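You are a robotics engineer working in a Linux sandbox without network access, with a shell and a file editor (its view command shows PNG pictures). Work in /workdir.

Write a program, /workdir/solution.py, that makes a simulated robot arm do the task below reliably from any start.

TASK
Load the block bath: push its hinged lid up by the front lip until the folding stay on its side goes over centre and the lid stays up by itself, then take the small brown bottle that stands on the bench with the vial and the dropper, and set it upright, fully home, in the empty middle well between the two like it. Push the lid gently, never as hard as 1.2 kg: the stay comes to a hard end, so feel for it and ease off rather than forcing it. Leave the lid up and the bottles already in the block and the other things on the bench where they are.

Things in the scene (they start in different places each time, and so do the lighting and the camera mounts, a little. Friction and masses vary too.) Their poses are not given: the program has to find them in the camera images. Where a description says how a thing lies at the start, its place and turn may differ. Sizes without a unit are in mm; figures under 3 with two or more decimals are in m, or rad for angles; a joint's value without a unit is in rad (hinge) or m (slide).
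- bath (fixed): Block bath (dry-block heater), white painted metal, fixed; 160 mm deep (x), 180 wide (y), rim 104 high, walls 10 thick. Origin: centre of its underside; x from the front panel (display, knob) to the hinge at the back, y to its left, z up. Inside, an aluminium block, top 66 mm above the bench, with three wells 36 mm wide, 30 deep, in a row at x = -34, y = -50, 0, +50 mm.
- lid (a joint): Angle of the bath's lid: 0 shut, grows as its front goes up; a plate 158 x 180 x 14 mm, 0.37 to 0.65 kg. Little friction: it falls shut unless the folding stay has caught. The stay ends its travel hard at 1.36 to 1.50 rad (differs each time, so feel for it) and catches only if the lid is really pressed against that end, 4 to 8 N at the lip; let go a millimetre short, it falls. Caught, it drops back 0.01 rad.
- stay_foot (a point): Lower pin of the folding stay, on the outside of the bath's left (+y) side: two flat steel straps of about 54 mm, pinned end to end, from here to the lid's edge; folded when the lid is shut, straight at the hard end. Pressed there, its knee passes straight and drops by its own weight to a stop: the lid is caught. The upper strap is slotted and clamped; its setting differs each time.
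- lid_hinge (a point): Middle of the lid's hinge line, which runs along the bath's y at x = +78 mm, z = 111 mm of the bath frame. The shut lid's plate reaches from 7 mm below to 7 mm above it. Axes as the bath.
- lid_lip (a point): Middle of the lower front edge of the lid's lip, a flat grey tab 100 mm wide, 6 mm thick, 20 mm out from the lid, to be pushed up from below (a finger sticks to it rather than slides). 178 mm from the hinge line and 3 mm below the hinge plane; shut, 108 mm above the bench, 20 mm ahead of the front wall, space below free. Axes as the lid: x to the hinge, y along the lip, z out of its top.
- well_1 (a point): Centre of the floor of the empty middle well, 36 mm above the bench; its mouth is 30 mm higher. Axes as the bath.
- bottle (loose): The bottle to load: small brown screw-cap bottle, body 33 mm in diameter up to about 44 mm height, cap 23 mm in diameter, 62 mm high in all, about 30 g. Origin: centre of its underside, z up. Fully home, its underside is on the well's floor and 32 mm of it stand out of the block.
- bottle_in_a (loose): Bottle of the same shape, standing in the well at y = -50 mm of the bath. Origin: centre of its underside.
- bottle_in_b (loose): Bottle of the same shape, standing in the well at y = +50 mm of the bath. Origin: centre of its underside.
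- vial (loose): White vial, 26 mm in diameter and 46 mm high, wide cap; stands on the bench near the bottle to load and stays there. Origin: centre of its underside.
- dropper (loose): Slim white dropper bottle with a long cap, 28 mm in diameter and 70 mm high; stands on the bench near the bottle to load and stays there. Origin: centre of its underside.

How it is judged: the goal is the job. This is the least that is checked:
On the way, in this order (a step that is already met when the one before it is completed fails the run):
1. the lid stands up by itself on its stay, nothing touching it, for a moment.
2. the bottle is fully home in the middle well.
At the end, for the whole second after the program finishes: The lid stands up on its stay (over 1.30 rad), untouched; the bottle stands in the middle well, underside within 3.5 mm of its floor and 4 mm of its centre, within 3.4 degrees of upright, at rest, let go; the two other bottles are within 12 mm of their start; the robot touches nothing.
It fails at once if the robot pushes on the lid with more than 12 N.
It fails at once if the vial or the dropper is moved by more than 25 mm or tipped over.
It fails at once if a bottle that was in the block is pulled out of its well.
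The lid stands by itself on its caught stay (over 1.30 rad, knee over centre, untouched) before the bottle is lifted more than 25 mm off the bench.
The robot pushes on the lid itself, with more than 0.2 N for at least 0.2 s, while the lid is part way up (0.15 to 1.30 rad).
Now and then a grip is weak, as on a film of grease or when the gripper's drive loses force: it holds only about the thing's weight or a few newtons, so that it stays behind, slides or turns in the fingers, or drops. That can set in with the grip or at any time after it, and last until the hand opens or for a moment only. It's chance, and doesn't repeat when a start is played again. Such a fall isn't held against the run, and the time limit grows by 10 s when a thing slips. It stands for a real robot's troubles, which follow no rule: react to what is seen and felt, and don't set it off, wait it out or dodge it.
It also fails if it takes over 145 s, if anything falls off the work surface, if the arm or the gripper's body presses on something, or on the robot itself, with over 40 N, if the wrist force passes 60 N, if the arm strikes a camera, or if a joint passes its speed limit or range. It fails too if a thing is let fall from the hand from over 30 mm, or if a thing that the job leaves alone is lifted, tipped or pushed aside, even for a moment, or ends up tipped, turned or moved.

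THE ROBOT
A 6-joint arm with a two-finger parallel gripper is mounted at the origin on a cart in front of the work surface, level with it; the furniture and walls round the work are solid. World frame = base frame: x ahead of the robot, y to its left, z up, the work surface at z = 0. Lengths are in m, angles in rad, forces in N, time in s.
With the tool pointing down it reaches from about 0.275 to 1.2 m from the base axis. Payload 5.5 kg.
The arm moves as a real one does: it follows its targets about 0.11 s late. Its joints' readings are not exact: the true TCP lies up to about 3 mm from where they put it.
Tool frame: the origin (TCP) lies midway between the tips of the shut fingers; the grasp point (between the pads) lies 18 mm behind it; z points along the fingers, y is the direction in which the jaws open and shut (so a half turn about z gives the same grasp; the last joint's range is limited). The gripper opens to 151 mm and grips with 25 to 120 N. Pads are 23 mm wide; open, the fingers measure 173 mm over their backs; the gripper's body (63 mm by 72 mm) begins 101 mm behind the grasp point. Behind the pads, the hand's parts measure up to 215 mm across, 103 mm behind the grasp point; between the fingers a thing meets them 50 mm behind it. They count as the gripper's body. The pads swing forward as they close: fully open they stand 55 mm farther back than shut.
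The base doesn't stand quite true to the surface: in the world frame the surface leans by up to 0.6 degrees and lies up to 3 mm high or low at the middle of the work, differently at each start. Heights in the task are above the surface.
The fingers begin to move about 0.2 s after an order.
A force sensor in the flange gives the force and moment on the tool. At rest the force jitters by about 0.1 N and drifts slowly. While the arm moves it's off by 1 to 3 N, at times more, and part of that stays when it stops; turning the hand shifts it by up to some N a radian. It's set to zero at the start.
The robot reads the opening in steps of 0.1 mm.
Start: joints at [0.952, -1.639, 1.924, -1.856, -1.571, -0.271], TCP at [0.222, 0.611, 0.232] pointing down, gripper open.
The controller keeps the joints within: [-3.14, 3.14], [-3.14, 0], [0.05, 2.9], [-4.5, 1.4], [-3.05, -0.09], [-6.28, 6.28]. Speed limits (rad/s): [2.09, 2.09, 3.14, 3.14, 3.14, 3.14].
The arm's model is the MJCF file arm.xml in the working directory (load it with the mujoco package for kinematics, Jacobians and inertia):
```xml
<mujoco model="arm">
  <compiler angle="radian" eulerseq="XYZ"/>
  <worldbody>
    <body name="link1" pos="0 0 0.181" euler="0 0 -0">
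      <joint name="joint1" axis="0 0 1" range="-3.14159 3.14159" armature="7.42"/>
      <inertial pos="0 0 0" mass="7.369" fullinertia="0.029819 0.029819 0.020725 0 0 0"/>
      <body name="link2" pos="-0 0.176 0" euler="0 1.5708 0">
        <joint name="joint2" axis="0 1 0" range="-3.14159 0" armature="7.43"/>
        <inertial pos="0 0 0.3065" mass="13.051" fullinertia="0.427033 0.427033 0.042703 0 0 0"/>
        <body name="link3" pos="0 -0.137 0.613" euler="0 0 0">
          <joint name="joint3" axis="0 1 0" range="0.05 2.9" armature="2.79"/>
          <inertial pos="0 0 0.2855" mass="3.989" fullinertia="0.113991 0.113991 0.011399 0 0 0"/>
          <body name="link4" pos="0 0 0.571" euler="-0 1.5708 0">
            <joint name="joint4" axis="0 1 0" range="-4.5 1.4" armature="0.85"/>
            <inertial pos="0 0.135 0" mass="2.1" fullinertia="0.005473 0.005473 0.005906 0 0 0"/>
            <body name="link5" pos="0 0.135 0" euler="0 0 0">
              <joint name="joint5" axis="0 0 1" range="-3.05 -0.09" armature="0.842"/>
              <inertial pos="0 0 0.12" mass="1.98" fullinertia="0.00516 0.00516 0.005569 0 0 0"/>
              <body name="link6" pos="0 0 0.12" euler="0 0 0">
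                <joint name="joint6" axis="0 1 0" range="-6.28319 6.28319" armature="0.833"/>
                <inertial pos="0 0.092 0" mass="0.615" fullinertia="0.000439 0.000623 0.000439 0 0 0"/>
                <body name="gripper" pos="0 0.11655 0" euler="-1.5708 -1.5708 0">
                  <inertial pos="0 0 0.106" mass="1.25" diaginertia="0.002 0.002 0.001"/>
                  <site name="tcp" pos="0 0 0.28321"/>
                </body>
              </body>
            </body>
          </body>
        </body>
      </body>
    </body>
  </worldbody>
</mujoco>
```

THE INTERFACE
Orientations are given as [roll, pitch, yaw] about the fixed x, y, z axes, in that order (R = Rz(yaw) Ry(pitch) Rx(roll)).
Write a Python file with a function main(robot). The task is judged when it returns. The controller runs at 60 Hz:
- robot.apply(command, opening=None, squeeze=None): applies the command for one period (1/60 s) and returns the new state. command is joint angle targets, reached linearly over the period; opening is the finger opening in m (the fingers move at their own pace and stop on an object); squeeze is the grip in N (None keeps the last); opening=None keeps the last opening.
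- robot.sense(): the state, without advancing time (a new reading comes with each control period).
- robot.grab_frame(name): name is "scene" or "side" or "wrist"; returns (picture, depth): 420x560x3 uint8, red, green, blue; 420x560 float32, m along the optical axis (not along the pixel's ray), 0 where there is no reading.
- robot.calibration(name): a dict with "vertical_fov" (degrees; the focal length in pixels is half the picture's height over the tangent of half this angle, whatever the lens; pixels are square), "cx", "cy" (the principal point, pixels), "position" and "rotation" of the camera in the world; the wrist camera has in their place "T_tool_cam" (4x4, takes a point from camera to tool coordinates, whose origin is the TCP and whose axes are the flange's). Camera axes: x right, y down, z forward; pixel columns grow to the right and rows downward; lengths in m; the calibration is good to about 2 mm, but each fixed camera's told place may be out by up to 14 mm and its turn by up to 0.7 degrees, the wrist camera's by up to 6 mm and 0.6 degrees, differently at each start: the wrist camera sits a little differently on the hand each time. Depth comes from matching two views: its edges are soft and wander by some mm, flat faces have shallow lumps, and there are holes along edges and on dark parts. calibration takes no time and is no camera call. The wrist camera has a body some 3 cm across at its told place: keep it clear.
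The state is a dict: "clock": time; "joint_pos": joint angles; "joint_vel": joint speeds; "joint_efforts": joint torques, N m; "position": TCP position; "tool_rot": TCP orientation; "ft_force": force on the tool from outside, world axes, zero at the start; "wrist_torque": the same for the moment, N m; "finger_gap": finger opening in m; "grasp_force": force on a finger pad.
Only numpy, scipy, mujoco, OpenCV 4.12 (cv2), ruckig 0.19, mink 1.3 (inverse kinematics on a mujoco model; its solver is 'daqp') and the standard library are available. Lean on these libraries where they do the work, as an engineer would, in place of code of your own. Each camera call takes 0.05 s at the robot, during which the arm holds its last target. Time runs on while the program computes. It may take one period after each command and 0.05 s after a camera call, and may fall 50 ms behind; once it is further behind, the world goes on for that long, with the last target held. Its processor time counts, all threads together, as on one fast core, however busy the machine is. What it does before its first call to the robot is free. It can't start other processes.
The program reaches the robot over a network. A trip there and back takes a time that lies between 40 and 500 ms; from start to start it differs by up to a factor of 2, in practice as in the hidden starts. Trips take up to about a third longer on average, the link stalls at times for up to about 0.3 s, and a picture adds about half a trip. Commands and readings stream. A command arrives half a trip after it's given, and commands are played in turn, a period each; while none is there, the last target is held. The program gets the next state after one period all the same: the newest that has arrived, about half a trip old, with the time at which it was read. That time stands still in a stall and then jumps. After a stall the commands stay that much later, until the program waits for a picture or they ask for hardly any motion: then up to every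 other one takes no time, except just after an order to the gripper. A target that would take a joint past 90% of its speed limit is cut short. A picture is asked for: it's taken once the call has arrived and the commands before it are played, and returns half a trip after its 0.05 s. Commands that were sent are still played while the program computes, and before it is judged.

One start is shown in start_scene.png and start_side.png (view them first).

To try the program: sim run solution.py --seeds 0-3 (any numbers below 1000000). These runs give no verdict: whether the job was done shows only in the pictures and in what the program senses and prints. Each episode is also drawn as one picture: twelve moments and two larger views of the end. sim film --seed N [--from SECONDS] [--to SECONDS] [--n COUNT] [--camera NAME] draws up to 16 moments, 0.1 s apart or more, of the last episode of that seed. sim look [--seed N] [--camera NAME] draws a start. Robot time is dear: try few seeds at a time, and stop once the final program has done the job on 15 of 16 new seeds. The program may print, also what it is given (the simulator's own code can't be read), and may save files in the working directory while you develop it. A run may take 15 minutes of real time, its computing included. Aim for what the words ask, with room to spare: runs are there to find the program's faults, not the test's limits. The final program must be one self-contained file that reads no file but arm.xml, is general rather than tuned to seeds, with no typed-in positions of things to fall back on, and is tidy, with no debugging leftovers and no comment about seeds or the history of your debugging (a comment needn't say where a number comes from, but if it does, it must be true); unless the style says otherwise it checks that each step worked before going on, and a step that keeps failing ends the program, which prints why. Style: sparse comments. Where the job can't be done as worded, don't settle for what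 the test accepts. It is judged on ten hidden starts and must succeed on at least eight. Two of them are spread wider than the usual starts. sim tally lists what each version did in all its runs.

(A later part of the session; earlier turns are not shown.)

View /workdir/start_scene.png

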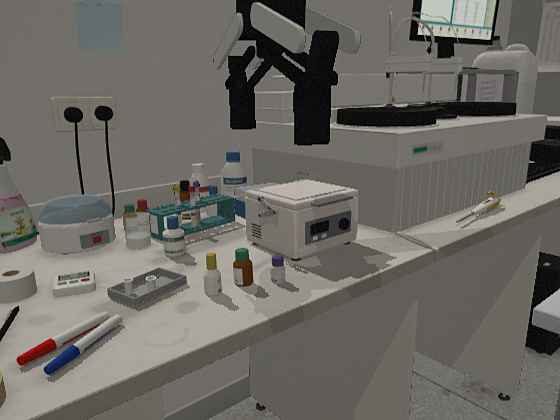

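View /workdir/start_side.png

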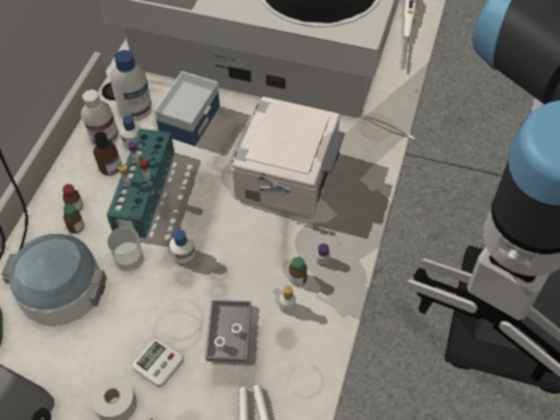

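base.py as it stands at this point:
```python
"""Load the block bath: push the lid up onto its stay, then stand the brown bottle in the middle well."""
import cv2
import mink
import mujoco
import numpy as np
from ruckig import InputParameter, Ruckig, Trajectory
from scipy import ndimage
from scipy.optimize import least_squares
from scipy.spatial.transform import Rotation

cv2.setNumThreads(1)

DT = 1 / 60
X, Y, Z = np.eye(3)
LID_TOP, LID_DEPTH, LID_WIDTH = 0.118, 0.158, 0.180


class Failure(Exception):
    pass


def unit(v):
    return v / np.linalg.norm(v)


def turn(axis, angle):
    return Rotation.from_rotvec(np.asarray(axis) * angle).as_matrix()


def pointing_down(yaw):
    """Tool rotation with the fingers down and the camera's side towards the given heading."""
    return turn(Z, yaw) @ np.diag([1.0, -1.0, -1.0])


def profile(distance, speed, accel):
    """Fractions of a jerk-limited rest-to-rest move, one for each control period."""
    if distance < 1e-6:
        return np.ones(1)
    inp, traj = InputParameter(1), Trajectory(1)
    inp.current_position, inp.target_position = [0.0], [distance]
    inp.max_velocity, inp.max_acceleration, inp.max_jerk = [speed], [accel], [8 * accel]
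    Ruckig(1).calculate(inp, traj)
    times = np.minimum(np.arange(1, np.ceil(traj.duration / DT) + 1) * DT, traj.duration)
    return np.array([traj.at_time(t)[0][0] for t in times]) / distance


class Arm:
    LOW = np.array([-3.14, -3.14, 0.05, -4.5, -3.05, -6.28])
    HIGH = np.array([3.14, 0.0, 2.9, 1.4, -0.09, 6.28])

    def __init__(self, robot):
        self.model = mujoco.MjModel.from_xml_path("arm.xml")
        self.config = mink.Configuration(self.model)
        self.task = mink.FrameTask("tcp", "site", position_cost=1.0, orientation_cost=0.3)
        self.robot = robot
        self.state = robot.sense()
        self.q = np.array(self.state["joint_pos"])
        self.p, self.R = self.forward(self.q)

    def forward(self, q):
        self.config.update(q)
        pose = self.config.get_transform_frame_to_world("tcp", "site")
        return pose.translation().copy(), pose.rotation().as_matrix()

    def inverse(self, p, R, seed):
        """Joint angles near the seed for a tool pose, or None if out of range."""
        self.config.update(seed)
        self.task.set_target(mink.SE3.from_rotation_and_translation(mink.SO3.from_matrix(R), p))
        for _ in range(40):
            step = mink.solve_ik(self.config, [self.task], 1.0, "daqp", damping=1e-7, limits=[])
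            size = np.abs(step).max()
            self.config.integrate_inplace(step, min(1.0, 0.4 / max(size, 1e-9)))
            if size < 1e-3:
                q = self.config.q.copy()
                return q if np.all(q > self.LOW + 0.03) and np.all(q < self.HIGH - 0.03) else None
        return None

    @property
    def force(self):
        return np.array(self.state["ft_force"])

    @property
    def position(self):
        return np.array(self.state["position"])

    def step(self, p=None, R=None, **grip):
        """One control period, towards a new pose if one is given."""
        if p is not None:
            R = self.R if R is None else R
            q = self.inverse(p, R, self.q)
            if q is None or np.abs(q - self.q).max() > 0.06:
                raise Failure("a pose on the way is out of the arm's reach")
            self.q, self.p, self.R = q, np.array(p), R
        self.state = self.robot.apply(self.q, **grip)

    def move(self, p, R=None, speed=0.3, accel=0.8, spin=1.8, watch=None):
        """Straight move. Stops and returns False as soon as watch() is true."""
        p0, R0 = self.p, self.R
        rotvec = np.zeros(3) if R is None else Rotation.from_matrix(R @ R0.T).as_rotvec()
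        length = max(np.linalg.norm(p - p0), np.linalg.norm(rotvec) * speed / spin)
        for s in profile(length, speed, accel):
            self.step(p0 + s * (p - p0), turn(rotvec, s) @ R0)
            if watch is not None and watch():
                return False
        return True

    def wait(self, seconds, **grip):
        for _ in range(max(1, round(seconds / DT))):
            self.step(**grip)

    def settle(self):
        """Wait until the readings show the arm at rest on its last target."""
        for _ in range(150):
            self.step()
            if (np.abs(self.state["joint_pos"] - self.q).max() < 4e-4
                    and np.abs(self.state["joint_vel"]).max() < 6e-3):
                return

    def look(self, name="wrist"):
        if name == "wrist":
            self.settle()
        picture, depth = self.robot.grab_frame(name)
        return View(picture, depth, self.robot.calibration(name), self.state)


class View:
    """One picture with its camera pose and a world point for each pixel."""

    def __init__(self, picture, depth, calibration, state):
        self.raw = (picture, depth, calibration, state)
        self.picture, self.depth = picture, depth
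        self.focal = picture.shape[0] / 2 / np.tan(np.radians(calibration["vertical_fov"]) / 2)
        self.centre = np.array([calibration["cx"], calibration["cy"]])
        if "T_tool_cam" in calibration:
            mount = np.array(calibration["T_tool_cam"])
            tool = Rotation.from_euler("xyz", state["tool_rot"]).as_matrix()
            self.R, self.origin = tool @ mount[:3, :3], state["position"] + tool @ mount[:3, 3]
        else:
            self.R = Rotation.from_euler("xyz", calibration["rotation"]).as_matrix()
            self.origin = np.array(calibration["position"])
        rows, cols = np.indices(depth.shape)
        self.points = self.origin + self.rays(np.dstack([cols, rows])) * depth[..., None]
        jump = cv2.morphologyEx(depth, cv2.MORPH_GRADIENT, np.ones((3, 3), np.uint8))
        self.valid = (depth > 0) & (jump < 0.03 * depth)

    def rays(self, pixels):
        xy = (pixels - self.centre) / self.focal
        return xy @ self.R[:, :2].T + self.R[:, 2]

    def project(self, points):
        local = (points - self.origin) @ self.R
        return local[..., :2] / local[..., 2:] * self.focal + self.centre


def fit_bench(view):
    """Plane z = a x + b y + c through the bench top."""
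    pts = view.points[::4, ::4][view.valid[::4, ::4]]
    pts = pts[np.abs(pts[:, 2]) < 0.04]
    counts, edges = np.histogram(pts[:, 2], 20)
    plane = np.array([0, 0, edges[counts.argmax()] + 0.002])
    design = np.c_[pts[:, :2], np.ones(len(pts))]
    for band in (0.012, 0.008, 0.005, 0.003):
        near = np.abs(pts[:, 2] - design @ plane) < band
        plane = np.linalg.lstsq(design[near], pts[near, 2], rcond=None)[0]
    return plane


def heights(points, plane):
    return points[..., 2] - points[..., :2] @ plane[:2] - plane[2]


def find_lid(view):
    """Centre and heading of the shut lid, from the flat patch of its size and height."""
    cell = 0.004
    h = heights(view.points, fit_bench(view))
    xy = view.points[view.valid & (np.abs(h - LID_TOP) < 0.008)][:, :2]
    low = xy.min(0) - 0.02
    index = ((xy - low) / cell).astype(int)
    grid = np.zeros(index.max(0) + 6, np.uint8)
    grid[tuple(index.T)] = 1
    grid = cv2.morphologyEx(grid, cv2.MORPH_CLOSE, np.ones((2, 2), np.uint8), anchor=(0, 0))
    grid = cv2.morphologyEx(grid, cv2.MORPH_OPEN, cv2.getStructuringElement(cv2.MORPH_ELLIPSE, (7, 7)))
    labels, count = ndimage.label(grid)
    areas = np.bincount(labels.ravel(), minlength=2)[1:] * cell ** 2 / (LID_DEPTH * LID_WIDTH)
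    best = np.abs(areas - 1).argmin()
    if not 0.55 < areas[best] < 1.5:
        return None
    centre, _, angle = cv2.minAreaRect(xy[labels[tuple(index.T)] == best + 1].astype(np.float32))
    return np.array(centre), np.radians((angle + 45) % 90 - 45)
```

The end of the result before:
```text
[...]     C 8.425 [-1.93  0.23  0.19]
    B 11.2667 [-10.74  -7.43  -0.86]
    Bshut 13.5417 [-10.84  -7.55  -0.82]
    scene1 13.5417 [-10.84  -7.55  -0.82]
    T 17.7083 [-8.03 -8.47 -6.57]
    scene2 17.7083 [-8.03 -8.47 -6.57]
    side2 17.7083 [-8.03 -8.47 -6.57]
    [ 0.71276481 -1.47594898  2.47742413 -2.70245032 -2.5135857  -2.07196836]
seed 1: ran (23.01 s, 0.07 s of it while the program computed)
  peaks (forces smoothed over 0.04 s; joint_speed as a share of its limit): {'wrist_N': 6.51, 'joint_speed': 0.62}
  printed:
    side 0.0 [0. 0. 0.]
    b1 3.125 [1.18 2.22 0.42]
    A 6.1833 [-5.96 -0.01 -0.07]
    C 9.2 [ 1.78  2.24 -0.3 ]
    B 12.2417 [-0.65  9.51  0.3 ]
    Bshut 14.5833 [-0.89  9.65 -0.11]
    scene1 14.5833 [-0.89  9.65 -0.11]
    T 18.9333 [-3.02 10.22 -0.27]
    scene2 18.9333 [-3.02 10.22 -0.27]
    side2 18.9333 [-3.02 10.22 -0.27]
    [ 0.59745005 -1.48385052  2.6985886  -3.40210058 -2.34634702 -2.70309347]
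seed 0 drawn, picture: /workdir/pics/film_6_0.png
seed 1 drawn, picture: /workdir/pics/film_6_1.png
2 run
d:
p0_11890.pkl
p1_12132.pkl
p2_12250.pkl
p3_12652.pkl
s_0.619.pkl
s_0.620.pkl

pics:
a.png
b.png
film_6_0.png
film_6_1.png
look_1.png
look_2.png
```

```bash
cd /workdir; cat > t2.py <<'E'
from base import *
import pickle,glob
for i,fn in enumerate(sorted(glob.glob('d/s_*.pkl'))):
    o=pickle.load(open(fn,'rb'))
    ims=[o[k][0][...,::-1] for k in ['b1','A','C','B','Bshut','T','scene1','scene2','side2']]
    cv2.imwrite(f'pics/a{i}.png',np.vstack([np.hstack(ims[j:j+3]) for j in (0,3,6)]))
    ims=[]
    for k in ['b1','A','C','B','Bshut','T']:
        v=View(*o[k]); print(k,fit_bench(v))
        c=cv2.applyColorMap(np.clip((v.points[...,2]+.02)/.16*255,0,255).astype(np.uint8),cv2.COLORMAP_JET);c[v.depth==0]=0;ims.append(c)
    cv2.imwrite(f'pics/b{i}.png',np.vstack([np.hstack(ims[j:j+3]) for j in (0,3)]))
E
python t2.py
```

View /workdir/pics/a0.png

View /workdir/pics/b0.png

```text
b1 [-0.00419808  0.00027723  0.00689874]
A [0.00201173 0.01122772 0.00018733]
C [-6.48287912e-03  3.83421532e-05  7.59098722e-03]
B [ 0.00466711 -0.00831034  0.00257466]
Bshut [ 0.00454984 -0.00832795  0.00264519]
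T [ 0.01417493  0.00304059 -0.00058066]
b1 [-0.00714693 -0.00733334  0.00644994]
A [-0.00903913 -0.00156522  0.00556126]
C [-0.00741125 -0.00890873  0.00614136]
B [-0.00085458 -0.00720237  0.00188   ]
Bshut [-0.00092529 -0.00715562  0.00192339]
T [0.00468405 0.00287449 0.00249533]
```

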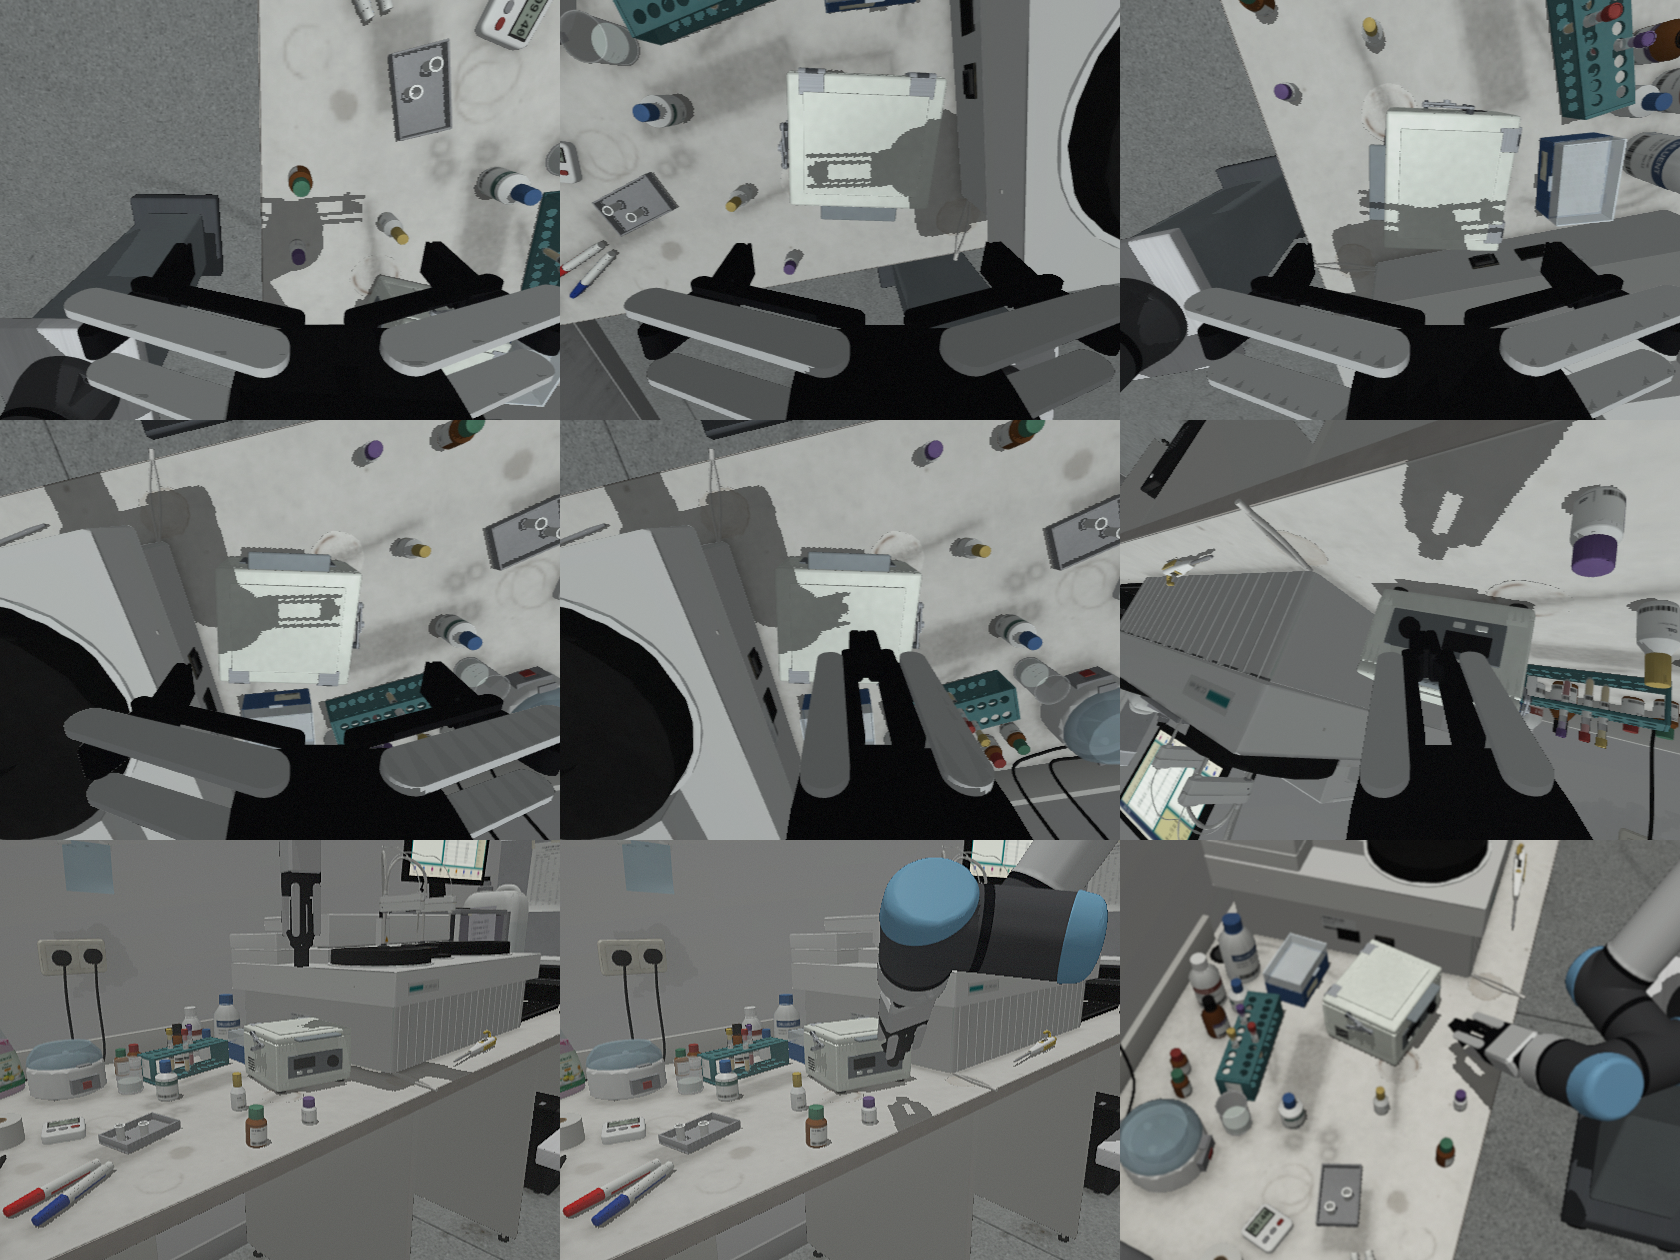

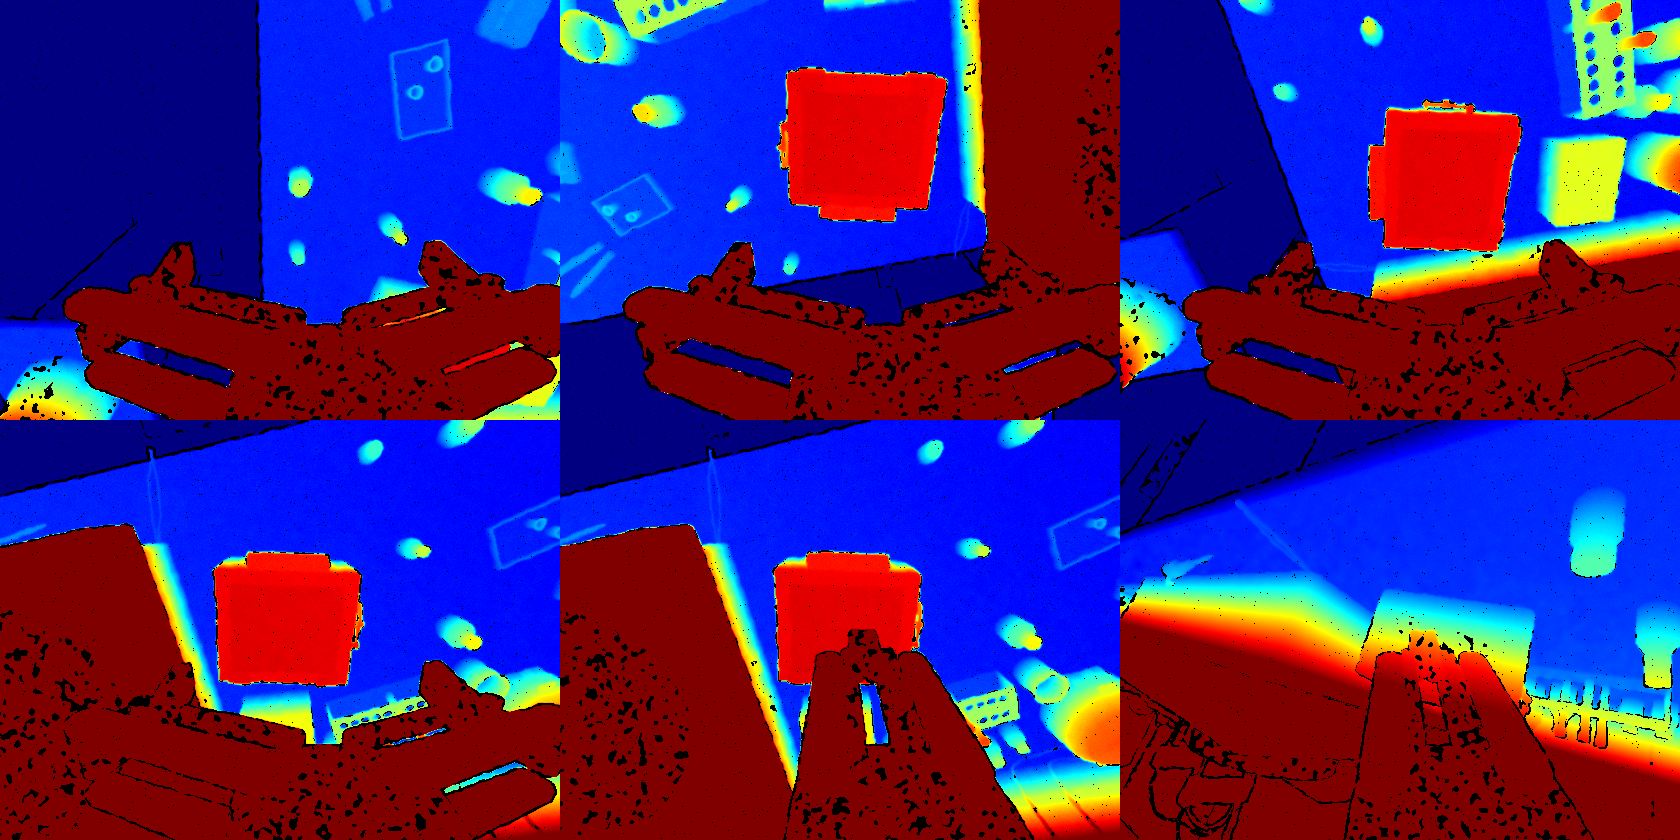

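```bash
cd /workdir; cat > t3.py <<'E'
from base import *
import pickle,glob
np.set_printoptions(precision=4,suppress=True,linewidth=170)
rows=[]
for i,fn in enumerate(sorted(glob.glob('d/s_*.pkl'))):
    o=pickle.load(open(fn,'rb')); c,yaw=find_lid(View(*o['side'])); B=turn(Z,yaw); row=[]
    for k in 'ACB':
        v=View(*o[k]);pl=fit_bench(v);h=heights(v.points,pl);L=(v.points-np.r_[c,0])@B
        m=(v.depth>0)&(abs(L[...,0])<.13)&(abs(L[...,1])<.12)&(h>.09)&(h<.13)
        top=m&(abs(L[...,0])<.04)&(abs(L[...,1])<.05); print(k,'top',np.median(h[top]),h[top].std(),np.median(L[top][:,2]))
        img=np.zeros((560,560,3),np.uint8)
        for p,hh in zip(L[m],h[m]):
            col=cv2.applyColorMap(np.uint8([[np.clip((hh-.1)/.025*255,0,255)]]),cv2.COLORMAP_JET)[0,0]
            cv2.circle(img,(int(280-p[1]*2000),int(260-p[0]*2000)),1,col.tolist(),-1)
        cv2.rectangle(img,(100,100),(460,420),(255,255,255));row.append(img)
    rows.append(np.hstack(row))
    v=View(*o['Bshut']);s=o['Bshut'][3];T=(v.points-s['position'])@Rotation.from_euler('xyz',s['tool_rot']).as_matrix()
    print(s['finger_gap'])
    for z in np.arange(.01,-.13,-.005):
        m=(v.depth>0)&(abs(T[...,2]-z)<.0025)&(abs(T[...,0])<.06)&(abs(T[...,1])<.08)
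        if m.sum()>5:print('%.3f'%z,np.percentile(T[m][:,0],[5,50,95]),np.percentile(T[m][:,1],[1,99]))
cv2.imwrite('pics/a.png',np.vstack(rows))
z=lambda im,r,c,k:cv2.resize(im[r:r+120,c:c+120,::-1],None,fx=k,fy=k,interpolation=cv2.INTER_CUBIC)
g=lambda a:np.uint8(255*(a/255.)**.5)
o=pickle.load(open('d/s_0.620.pkl','rb'))
cv2.imwrite('pics/b.png',g(np.hstack([z(o['Bshut'][0],190,240,5),z(o['scene1'][0],30,240,5),z(o['scene2'][0],150,260,5)])))
E
python t3.py
```

View /workdir/pics/a.png

View /workdir/pics/b.png

```text
A top 0.12106146858437314 0.0007826513791831042 0.1246820106263945
C top 0.12099257822906215 0.0008286798444759575 0.12456741959892315
B top 0.12082710004480851 0.0010009748581290678 0.12468776349850424
0.009882
0.005 [-0.0191 -0.0015  0.0043] [-0.0148  0.0327]
0.000 [-0.0488  0.0058  0.0072] [-0.0084  0.0186]
-0.005 [-0.0072  0.0082  0.009 ] [-0.0126  0.013 ]
-0.010 [-0.0258  0.0089  0.0094] [-0.0259  0.0242]
-0.015 [0.0049 0.0087 0.0094] [-0.0126  0.0117]
-0.020 [-0.0326  0.008   0.0092] [-0.0397  0.0131]
-0.025 [0.0003 0.0081 0.0091] [-0.0229  0.0195]
-0.030 [-0.0055  0.0083  0.0094] [-0.0303  0.0322]
-0.035 [-0.0152  0.0049  0.0096] [-0.0332  0.0135]
-0.040 [-0.0122  0.0021  0.0096] [-0.0132  0.0144]
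-0.045 [-0.012   0.0029  0.0103] [-0.0323  0.0347]
-0.050 [-0.0118  0.003   0.0106] [-0.0335  0.0291]
-0.055 [-0.0133  0.0073  0.013 ] [-0.0322  0.032 ]
-0.060 [-0.0133  0.0102  0.0171] [-0.0339  0.0326]
-0.065 [-0.0131  0.0108  0.0179] [-0.0317  0.0364]
-0.070 [-0.0127  0.0169  0.0181] [-0.0328  0.0348]
-0.075 [-0.0119  0.0168  0.0181] [-0.0297  0.0342]
-0.080 [-0.0128  0.016   0.0181] [-0.0295  0.0341]
-0.085 [-0.0128  0.016   0.0182] [-0.0299  0.0339]
-0.090 [-0.0128  0.0169  0.0183] [-0.0301  0.0342]
-0.095 [-0.0128  0.0173  0.0185] [-0.0294  0.0345]
-0.100 [-0.0131  0.0173  0.0183] [-0.0292  0.0342]
-0.105 [-0.0111  0.0171  0.0183] [-0.0308  0.0337]
-0.110 [0.0038 0.0173 0.0183] [-0.0302  0.0382]
-0.115 [0.0039 0.0173 0.0183] [-0.0298  0.0382]
-0.120 [0.0045 0.0173 0.0184] [-0.0302  0.0354]
-0.125 [0.005  0.0173 0.0184] [-0.0296  0.0347]
-0.130 [0.0088 0.0176 0.0186] [-0.0301  0.0357]
A top 0.1211768751761711 0.000768130929190901 0.12077731642723948
C top 0.12117739464064257 0.0007632125178473363 0.12078146342252165
B top 0.12122980701207278 0.000761717888369502 0.12101638654511636
0.019154
0.010 [-0.0034  0.0028  0.0038] [-0.0137  0.0092]
0.005 [-0.0325  0.004   0.0062] [-0.0437  0.0071]
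0.000 [-0.0083  0.0063  0.0083] [-0.0217  0.0067]
-0.005 [-0.0368  0.0081  0.0094] [-0.0161  0.0115]
-0.010 [-0.0039  0.0089  0.0096] [-0.0152  0.0291]
-0.015 [-0.0026  0.0088  0.0096] [-0.0242  0.0159]
-0.020 [-0.0004  0.009   0.0097] [-0.0168  0.0221]
-0.025 [-0.0271  0.0092  0.0099] [-0.0282  0.0264]
-0.030 [-0.019   0.0091  0.0099] [-0.0409  0.0091]
-0.035 [-0.0132  0.0037  0.0098] [-0.0364  0.0106]
-0.040 [-0.0109  0.0044  0.0099] [-0.0338  0.0139]
-0.045 [-0.0091  0.0027  0.011 ] [-0.0214  0.0247]
-0.050 [-0.0125  0.0053  0.0114] [-0.0319  0.0258]
-0.055 [-0.0126  0.0105  0.0127] [-0.0374  0.0221]
-0.060 [-0.0127  0.0109  0.018 ] [-0.0382  0.027 ]
-0.065 [-0.0121  0.0115  0.0186] [-0.0368  0.032 ]
-0.070 [-0.0121  0.0166  0.0188] [-0.0377  0.0276]
-0.075 [-0.0123  0.0172  0.0188] [-0.0351  0.0299]
-0.080 [-0.0127  0.0176  0.0188] [-0.0349  0.0273]
-0.085 [-0.0122  0.0178  0.0188] [-0.0355  0.0293]
-0.090 [-0.0115  0.0178  0.0188] [-0.035   0.0291]
-0.095 [-0.0118  0.0176  0.0188] [-0.0363  0.0284]
-0.100 [-0.0119  0.0179  0.019 ] [-0.0367  0.03  ]
-0.105 [0.0027 0.0179 0.0189] [-0.0361  0.0296]
-0.110 [0.0097 0.018  0.0191] [-0.0371  0.0278]
-0.115 [0.0066 0.0181 0.019 ] [-0.0378  0.0294]
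-0.120 [0.0085 0.018  0.0191] [-0.0361  0.0299]
-0.125 [0.0083 0.018  0.0191] [-0.0357  0.0288]
-0.130 [0.01   0.0183 0.0192] [-0.0371  0.0288]
```

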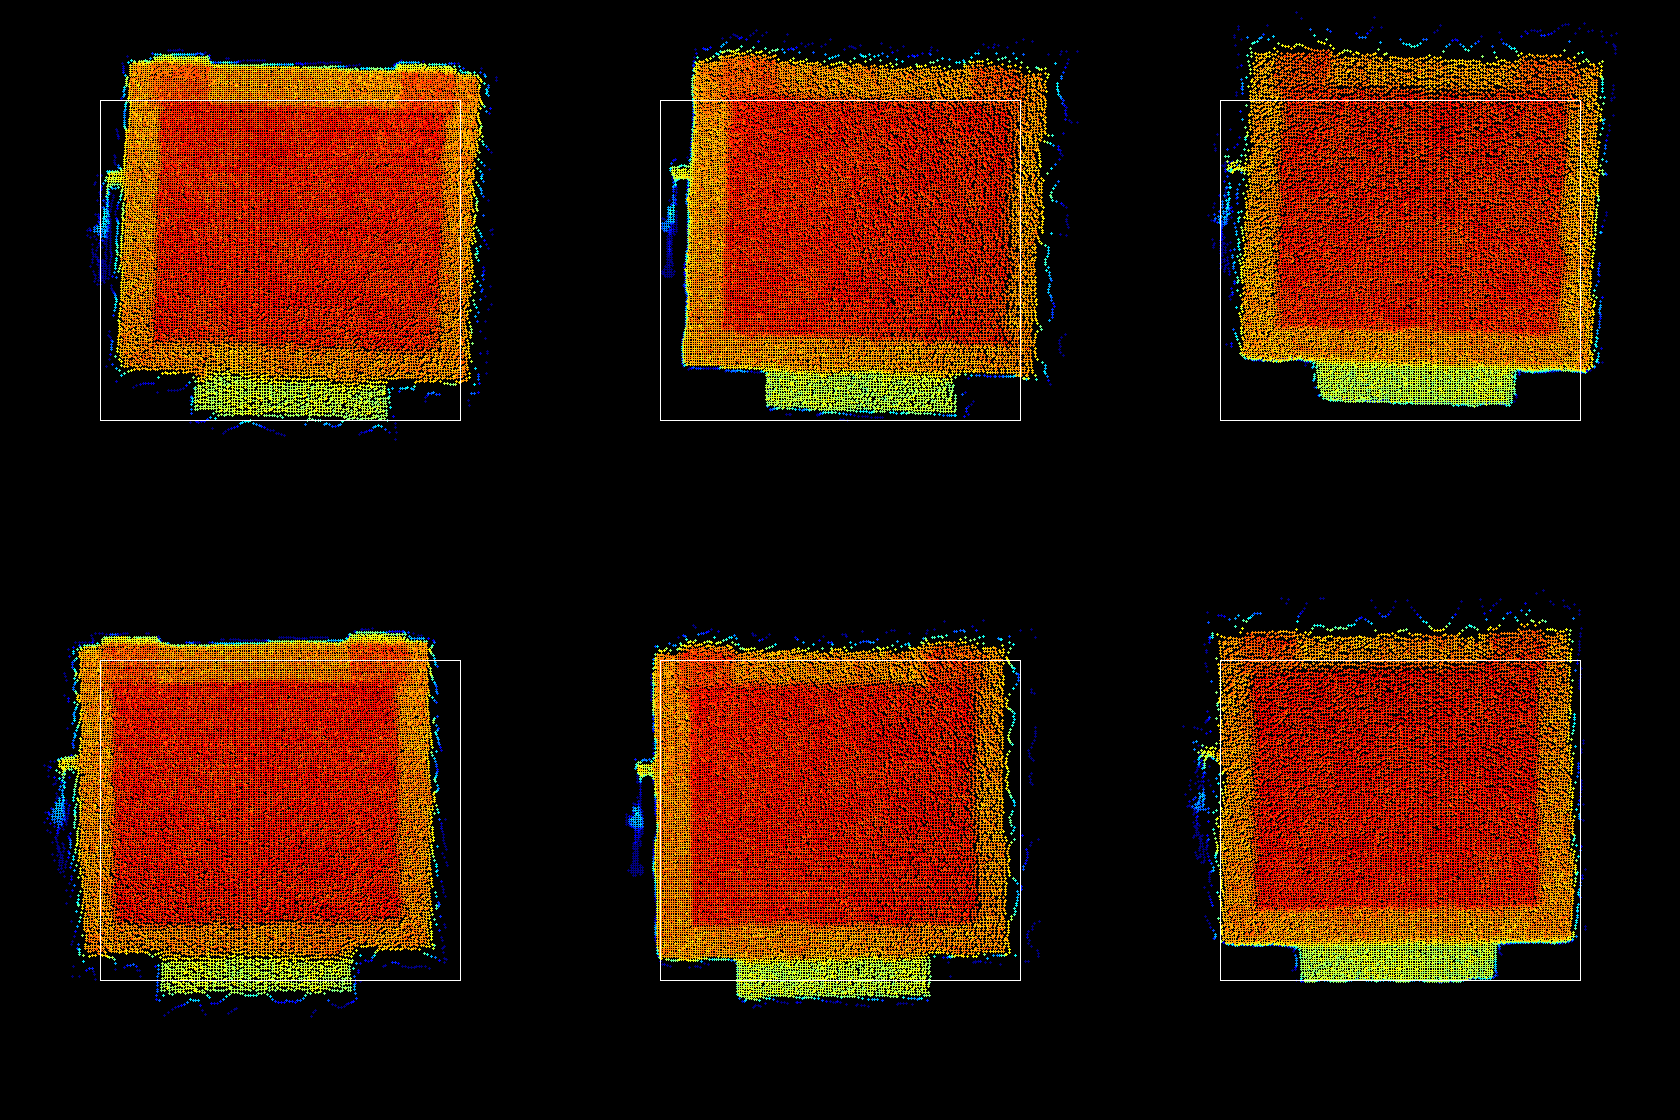

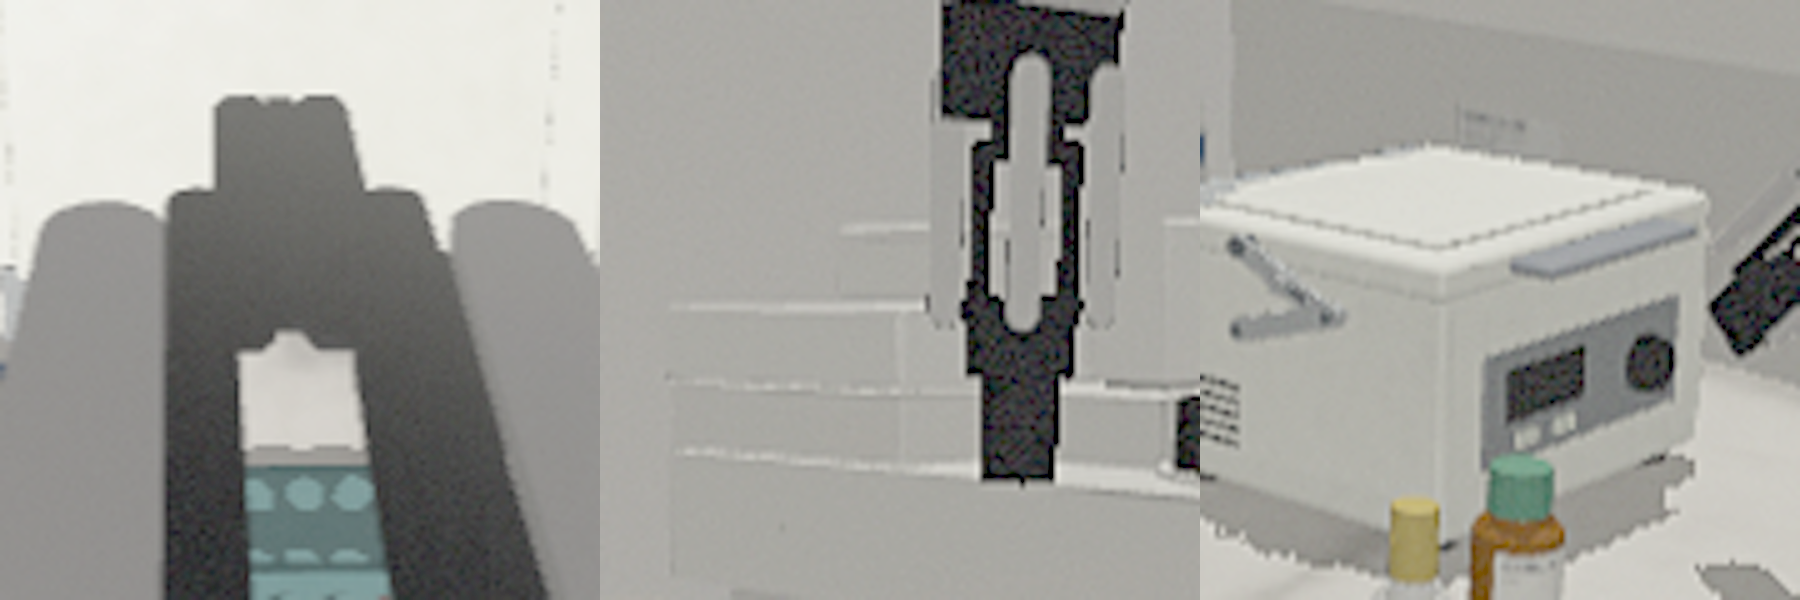

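```bash
cd /workdir; python - <<'E'
s=open('base.py').read()
s=s.replace('''        self.p, self.R = self.forward(self.q)
''','''        self.p, self.R = self.forward(self.q)
        self.mount_fix = np.eye(4)
''')
s=s.replace("self.robot.calibration(name), self.state)","self.robot.calibration(name), self.state, self.mount_fix)")
s=s.replace("calibration, state):","calibration, state, mount_fix=np.eye(4)):")
s=s.replace('np.array(calibration["T_tool_cam"])','mount_fix @ calibration["T_tool_cam"]')
s+='''

def lid_outline(view, centre, yaw):
    """Place and heading of the bath, from the shut lid's outline in a view from above."""
    plane = fit_bench(view)
    h = heights(view.points, plane)
    local = (view.points[..., :2] - centre) @ turn(Z, yaw)[:2, :2]
    mask = (view.depth > 0) & (np.abs(h - LID_TOP) < 0.015) & (np.abs(local).max(-1) < 0.14)
    mask = cv2.morphologyEx(mask.astype(np.uint8), cv2.MORPH_CLOSE, np.ones((3, 3), np.uint8))
    mask = cv2.morphologyEx(mask, cv2.MORPH_OPEN, np.ones((5, 5), np.uint8))
    contours = cv2.findContours(mask, cv2.RETR_EXTERNAL, cv2.CHAIN_APPROX_NONE)[0]
    if not contours:
        raise Failure("the wrist camera does not see the lid")
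    cols, rows = max(contours, key=cv2.contourArea)[:, 0].T
    edge = view.points[rows, cols, :2]

    def misfit(pose):
        x, y = ((edge - pose[:2]) @ turn(Z, pose[2])[:2, :2]).T
        plate = np.maximum(np.maximum(-0.080 - x, x - HINGE[0]), np.abs(y) - LID_WIDTH / 2)
        lip = np.maximum(np.maximum(HINGE[0] - LIP_RADIUS - x, x), np.abs(y) - 0.050)
        return np.minimum(plate, lip) - pose[3]

    pose = np.r_[centre, yaw, 0.0]
    for scale in (0.01, 0.001):
        pose = least_squares(misfit, pose, loss="cauchy", f_scale=scale, x_scale=[1, 1, 10, 1]).x
    if np.mean(np.abs(misfit(pose)) < 0.003) < 0.6:
        raise Failure("the outline seen is not that of the shut lid")
    return np.r_[pose[:2], pose[:2] @ plane[:2] + plane[2]], pose[2]


def normal_of(plane):
    return unit(np.r_[-plane[:2], 1.0])


class Bath:
    def __init__(self, origin, yaw, up):
        y = unit(np.cross(up, turn(Z, yaw) @ X))
        self.origin, self.yaw, self.R = origin, yaw, np.column_stack([np.cross(y, up), y, up])

    def world(self, point):
        return self.origin + point @ self.R.T

    def local(self, point):
        return (point - self.origin) @ self.R


def calibrate(views, centre, yaw):
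    """Bath pose and camera mount correction from two views half a turn apart, where mount errors change sign."""
    tool = Rotation.from_euler("xyz", views[0].raw[3]["tool_rot"]).as_matrix()
    normals = [normal_of(fit_bench(v)) for v in views]
    up = unit(normals[0] + normals[1])
    fix = np.eye(4)
    fix[:3, :3] = turn(tool.T @ np.cross(normals[0], up), 1.0)
    camera = np.array(views[0].raw[2]["T_tool_cam"])[:3, 3]
    fix[:3, 3] = camera - fix[:3, :3] @ camera
    (a, yaw_a), (b, yaw_b) = [lid_outline(View(*v.raw, fix), centre, yaw) for v in views]
    fix[:2, 3] += (tool.T @ (b - a) / 2)[:2]
    return Bath((a + b) / 2, (yaw_a + yaw_b) / 2, up), fix
'''
s=s.replace("0.158, 0.180\n","0.158, 0.180\nHINGE = np.array([0.078, 0.0, 0.111])\nLIP_RADIUS = 0.178\n")
open('base.py','w').write(s)
E
cat > t4.py <<'E'
from base import *
import pickle,glob,time
np.set_printoptions(precision=4,suppress=True,linewidth=170)
for i,fn in enumerate(sorted(glob.glob('d/s_*.pkl'))):
    o=pickle.load(open(fn,'rb')); c,yaw=find_lid(View(*o['side']));t=time.time()
    b,fix=calibrate([View(*o[k]) for k in 'AB'],c,yaw);print(time.time()-t,b.origin,b.yaw,b.R[:,2]);print(fix)
    for k in 'ACB': v=View(*o[k],fix);print(lid_outline(v,c,yaw),fit_bench(v))
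    v=View(*o['T'],fix);L=b.local(v.points);m=v.valid&(abs(L[...,2])<.01)&(abs(L[...,0]+.12)<.04)&(abs(L[...,1])<.1);print('T z',np.median(L[m][:,2]))
    m=v.valid&(abs(L[...,2]-.03)<.015)&(abs(L[...,0]+.08)<.01)&(abs(L[...,1])<.08);print('T x',np.median(L[m][:,0]))
    v=View(*o['Bshut'],fix);s=o['Bshut'][3];T=(v.points-s['position'])@Rotation.from_euler('xyz',s['tool_rot']).as_matrix()
    m=v.valid&(abs(T[...,2]+.1)<.02)&(abs(T[...,0]-.018)<.006)&(abs(T[...,1])<.08);print('links',np.median(T[m][:,0]),np.percentile(T[m][:,1],[2,98]))
    r=np.where((v.picture[180:240,295:310].max(-1)<70).mean(1)>.5)[0][0]+180;ray=v.rays(np.array([302,r-.5]))@Rotation.from_euler('xyz',s['tool_rot']).as_matrix();oc=(fix@o['Bshut'][2]['T_tool_cam'])[:3,3];print(r,oc+ray*(-oc[2]/ray[2]))
E
python t4.py
```

```text
0.739262580871582 [0.6407 0.1804 0.0036] -0.2561885655930203 [-0.0033 -0.0015  1.    ]
[[ 1.     -0.0001  0.0034  0.0031]
 [ 0.      1.      0.0093 -0.0009]
 [-0.0034 -0.0093  1.      0.0002]
 [ 0.      0.      0.      1.    ]]
(array([0.6407, 0.1804, 0.0036]), np.float64(-0.2609443957950409)) [0.0033 0.0015 0.0012]
(array([0.6406, 0.1795, 0.0036]), np.float64(-0.25343443968455054)) [0.0033 0.0014 0.0013]
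(array([0.6407, 0.1804, 0.0037]), np.float64(-0.2514327353881925)) [0.0033 0.0015 0.0013]
T z 0.0019186274724907557
T x -0.08161550376315314
links 0.020392102589169788 [-0.03  0.03]
211 [0.0106 0.0004 0.    ]
1.1365106105804443 [ 0.6341  0.2256 -0.0007] 0.11997907610705569 [0.0049 0.0044 1.    ]
[[ 1.      0.      0.0038  0.0024]
 [-0.      1.      0.0032  0.0048]
 [-0.0038 -0.0032  1.      0.0003]
 [ 0.      0.      0.      1.    ]]
(array([ 0.6341,  0.2256, -0.0007]), np.float64(0.1180905681011874)) [-0.0049 -0.0044  0.0034]
(array([ 0.6341,  0.225 , -0.0007]), np.float64(0.11799072346128461)) [-0.0046 -0.0048  0.0033]
(array([ 0.6341,  0.2256, -0.0007]), np.float64(0.12186758413978287)) [-0.0049 -0.0044  0.0034]
T z 0.0021736836396067227
T x -0.08078993946905964
links 0.020220054446158535 [-0.0296  0.0305]
210 [0.0108 0.0061 0.    ]
```

```bash
cd /workdir; cat >> base.py <<'E'


def survey(arm):
    for name in ("side", "side", "scene"):
        found = find_lid(arm.look(name))
        if found is not None:
            break
    else:
        raise Failure("the bath is not to be seen")
    centre, yaw = found
    views = []
    for heading in (yaw, yaw + np.pi):
        R = pointing_down(heading)
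        if views:
            arm.move(arm.p, pointing_down(yaw + 0.1))
        arm.move(np.r_[centre, 0.25] - 0.01 * R[:, 0], R, speed=0.4, accel=1.2, spin=2.0)
        views.append(arm.look())
    arm.step(opening=0.0, squeeze=60)
    bath, arm.mount_fix = calibrate(views, centre, yaw)
    return bath


class LidPath:
    """Fingertip path that rolls on the lip without sliding, with the hand at a fixed slant."""
    SLOPE = np.radians(38)
    BITE = 0.015
    HALF_TIP = 0.011

    def __init__(self, arm, bath):
        self.bath = bath
        self.along = np.array([np.cos(self.SLOPE), 0, -np.sin(self.SLOPE)])
        upper = np.array([np.sin(self.SLOPE), 0, np.cos(self.SLOPE)])
        for swing in np.radians(np.arange(10, 56, 5)):
            z = self.along * np.cos(swing) - Y * np.sin(swing)
            self.R = bath.R @ np.column_stack([-upper, np.cross(upper, z), z])
            self.corner = self.HALF_TIP * (upper + np.sin(swing) * self.along)
            self.ready = self.point(0) - bath.R @ [0.035, 0, 0.012]
            q = arm.inverse(self.ready, self.R, arm.q)
            if q is not None and q[2] < 2.72:
                return
        raise Failure("the lip is out of reach")

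    def outward(self, angle):
        return np.array([-np.cos(angle), 0, np.sin(angle)])

    def normal(self, angle):
        return np.array([np.sin(angle), 0, np.cos(angle)])

    def point(self, angle):
        edge = HINGE + LIP_RADIUS * self.outward(angle) - 0.003 * self.normal(angle)
        bite = self.BITE - 0.003 * min(angle / self.SLOPE, 1.0)
        return self.bath.world(edge - bite * self.outward(max(angle, self.SLOPE)) - self.corner)
E
python - <<'E'
s=open('/workdir/base.py').read()
s=s.replace('''        if views:
            arm.move(arm.p, pointing_down(yaw + 0.1))
''','').replace("(yaw, yaw + np.pi):","(yaw, yaw + np.pi - 0.002):")
open('/workdir/base.py','w').write(s)
E
cat > tail2.py <<'E'

import pickle,time
def main(robot):
    log=[];out={};ph=['']
    class Rb:
        def __getattr__(s,k): return getattr(robot,k)
        def apply(s,q,**k):
            st=robot.apply(q,**k); log.append((ph[0],arm.p.copy(),st)); return st
    arm=Arm(Rb())
    def L(k,n='wrist'):
        v=arm.look(n); out[k]=v.raw; print(k,arm.state['clock'],arm.force.round(2)); return v
    bath=survey(arm); path=LidPath(arm,bath); print(bath.origin,bath.yaw,arm.state['clock'])
    out['bath']=(bath.origin,bath.R,arm.mount_fix)
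    try:
        arm.move(path.ready+.09*Z,path.R,spin=1.2);arm.move(path.ready);arm.settle();arm.wait(.3)
        f0=arm.force; ph[0]='in'
        g=lambda: np.linalg.norm(arm.force-f0)>7
        assert arm.move(path.point(0)-.012*Z,speed=.03,watch=g)
        assert arm.move(path.point(0),speed=.02,watch=g)
        arm.settle();arm.wait(.3)
        ph[0]='arc'
        for s in profile(1.25,.2,.3):
            arm.step(path.point(1.25*s))
            assert not g()
        ph[0]='rest';arm.settle();arm.wait(.5);f0=arm.force;L('r');L('rs','scene')
        a=1.25;ph[0]='creep'
        n=bath.R@path.normal(1.4)
        while (arm.force-f0)@n<1.5 and a<1.56:
            a+=.0015/.166*DT;arm.step(path.point(a))
        ph[0]='press';arm.settle();arm.wait(.4)
        for i in range(40):
            F=(arm.force-f0)@n;print(round(a,4),(bath.R.T@(arm.force-f0)).round(2))
            if F>8.3:break
            for k in range(6):
                a+=.0002/.166/6;arm.step(path.point(a))
            arm.wait(.8)
        L('ps','scene');ph[0]='back';a0=a
        for s in profile(.12,.04,.1): arm.step(path.point(a0-.12*s))
        L('k');L('ks','scene')
        arm.move(arm.p-bath.R@[.06,0,0]); L('k2')
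        ph[0]='well'
        w=bath.world(np.array([-.034,0,.2]))
        arm.step(opening=.06)
        arm.move(w+bath.R@[-.03,0,.06],pointing_down(bath.yaw+np.pi));L('w0');arm.move(w-.02*Z);L('w1');L('ws','scene');arm.move(w-.06*Z);L('w2')
    finally:
        out['log']=log
        pickle.dump(out,open(f'd/l_{bath.origin[0]:.3f}.pkl','wb'))
E
cat base.py tail2.py > probe.py; sim run probe.py --seeds 0-1
```

```text
seed 0: ran (92.93 s, 0.69 s of it while the program computed)
  peaks (forces smoothed over 0.04 s; joint_speed as a share of its limit): {'wrist_N': 9.09, 'joint_speed': 0.66}
  printed:
    [0.64045566 0.18051719 0.00354762] -0.2569563569397899 7.525
    r 21.6917 [-7.89 -6.98 -6.3 ]
    rs 21.6917 [-7.89 -6.98 -6.3 ]
    1.386 [ 1.25 -0.3   0.02]
    1.3872 [ 1.24 -0.25  0.12]
    1.3884 [0.84 0.   0.08]
    1.3896 [0.79 0.22 0.02]
    1.3908 [ 0.89 -0.04  0.2 ]
    1.392 [0.72 0.16 0.22]
    1.3932 [0.35 0.25 0.03]
    1.3944 [ 0.24 -0.21 -0.27]
    1.3956 [ 0.34 -0.33  0.04]
    1.3968 [ 0.38 -0.12  0.01]
    1.398 [ 0.53 -0.12  0.08]
    1.3992 [0.88 0.19 0.3 ]
    1.4005 [0.79 0.35 0.27]
    1.4017 [ 1.06 -0.04 -0.1 ]
    1.4029 [1.13 0.19 0.2 ]
    1.4041 [1.15 0.14 0.08]
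    1.4053 [ 1.13 -0.1  -0.01]
    1.4065 [ 0.92 -0.09  0.22]
    1.4077 [ 0.88 -0.18  0.03]
    1.4089 [ 0.92 -0.15 -0.01]
    1.4101 [ 1.05 -0.34  0.26]
    1.4113 [ 1.32 -0.17  0.28]
    1.4125 [ 0.95 -0.04 -0.16]
    1.4137 [ 1.37 -0.09  0.08]
    1.4149 [ 0.5  -0.48  0.49]
    1.4161 [ 0.35 -0.45  0.38]
    1.4173 [-0.33 -0.56  0.48]
    1.4185 [-0.37 -0.45  0.68]
    1.4197 [-1.01 -0.72  0.94]
    1.4209 [-1.1  -0.82  0.72]
    1.4221 [-1.33 -0.74  0.82]
    1.4233 [-1.96 -0.71  0.7 ]
    1.4245 [-2.14 -0.74  1.11]
    1.4258 [-3.08 -0.77  1.45]
    1.427 [-3.49 -0.78  0.85]
    1.4282 [-4.2  -0.16  1.39]
    1.4294 [-4.52 -0.33  2.03]
    1.4306 [-5.35  0.05  1.72]
    1.4318 [-5.78 -0.13  1.93]
    1.433 [-6.85 -0.1   2.47]
    ps 75.125 [-15.1   -5.35  -4.49]
    k 79.8833 [-6.62 -8.21 -5.82]
    ks 79.8833 [-6.62 -8.21 -5.82]
    k2 82.625 [-5.94 -8.68 -5.54]
    w0 85.2167 [-9.5  -7.22 -0.46]
    w1 87.5417 [-10.39  -7.37  -0.31]
    ws 87.5417 [-10.39  -7.37  -0.31]
    w2 90.4 [-9.79 -6.71  0.12]
seed 1: stopped at 77.71 s: the force at the wrist passed 60 N (77.71 s, 0.59 s of it while the program computed)
  peaks (forces smoothed over 0.04 s; joint_speed as a share of its limit): {'wrist_N': 60.01, 'joint_speed': 0.63}
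  printed:
    [ 0.63403754  0.22586712 -0.00079798] 0.12063514378798547 7.975
    r 22.6583 [-4.49 10.92 -1.37]
    rs 22.6583 [-4.49 10.92 -1.37]
    1.5601 [-46.37  12.56  13.92]
    1.5613 [-46.85  12.62  13.93]
    1.5625 [-46.8   12.88  14.02]
    1.5637 [-47.58  12.92  14.38]
    1.5649 [-48.22  13.36  14.8 ]
    1.5661 [-48.48  12.75  14.5 ]
    1.5673 [-49.29  13.25  14.82]
    1.5685 [-49.57  13.71  14.86]
    1.5697 [-50.01  13.66  15.04]
    1.5709 [-50.56  13.76  15.27]
    1.5721 [-51.19  13.73  15.45]
    1.5733 [-51.72  13.66  15.42]
    1.5745 [-52.32  13.91  16.06]
    1.5758 [-53.05  13.77  16.26]
    1.577 [-53.16  14.23  16.53]
    1.5782 [-53.89  14.23  16.75]
    1.5794 [-54.07  14.56  17.26]
    1.5806 [-54.23  14.43  17.14]
seed 0 drawn, picture: /workdir/pics/film_8_0.png
seed 1 drawn, picture: /workdir/pics/film_8_1.png
2 run
```

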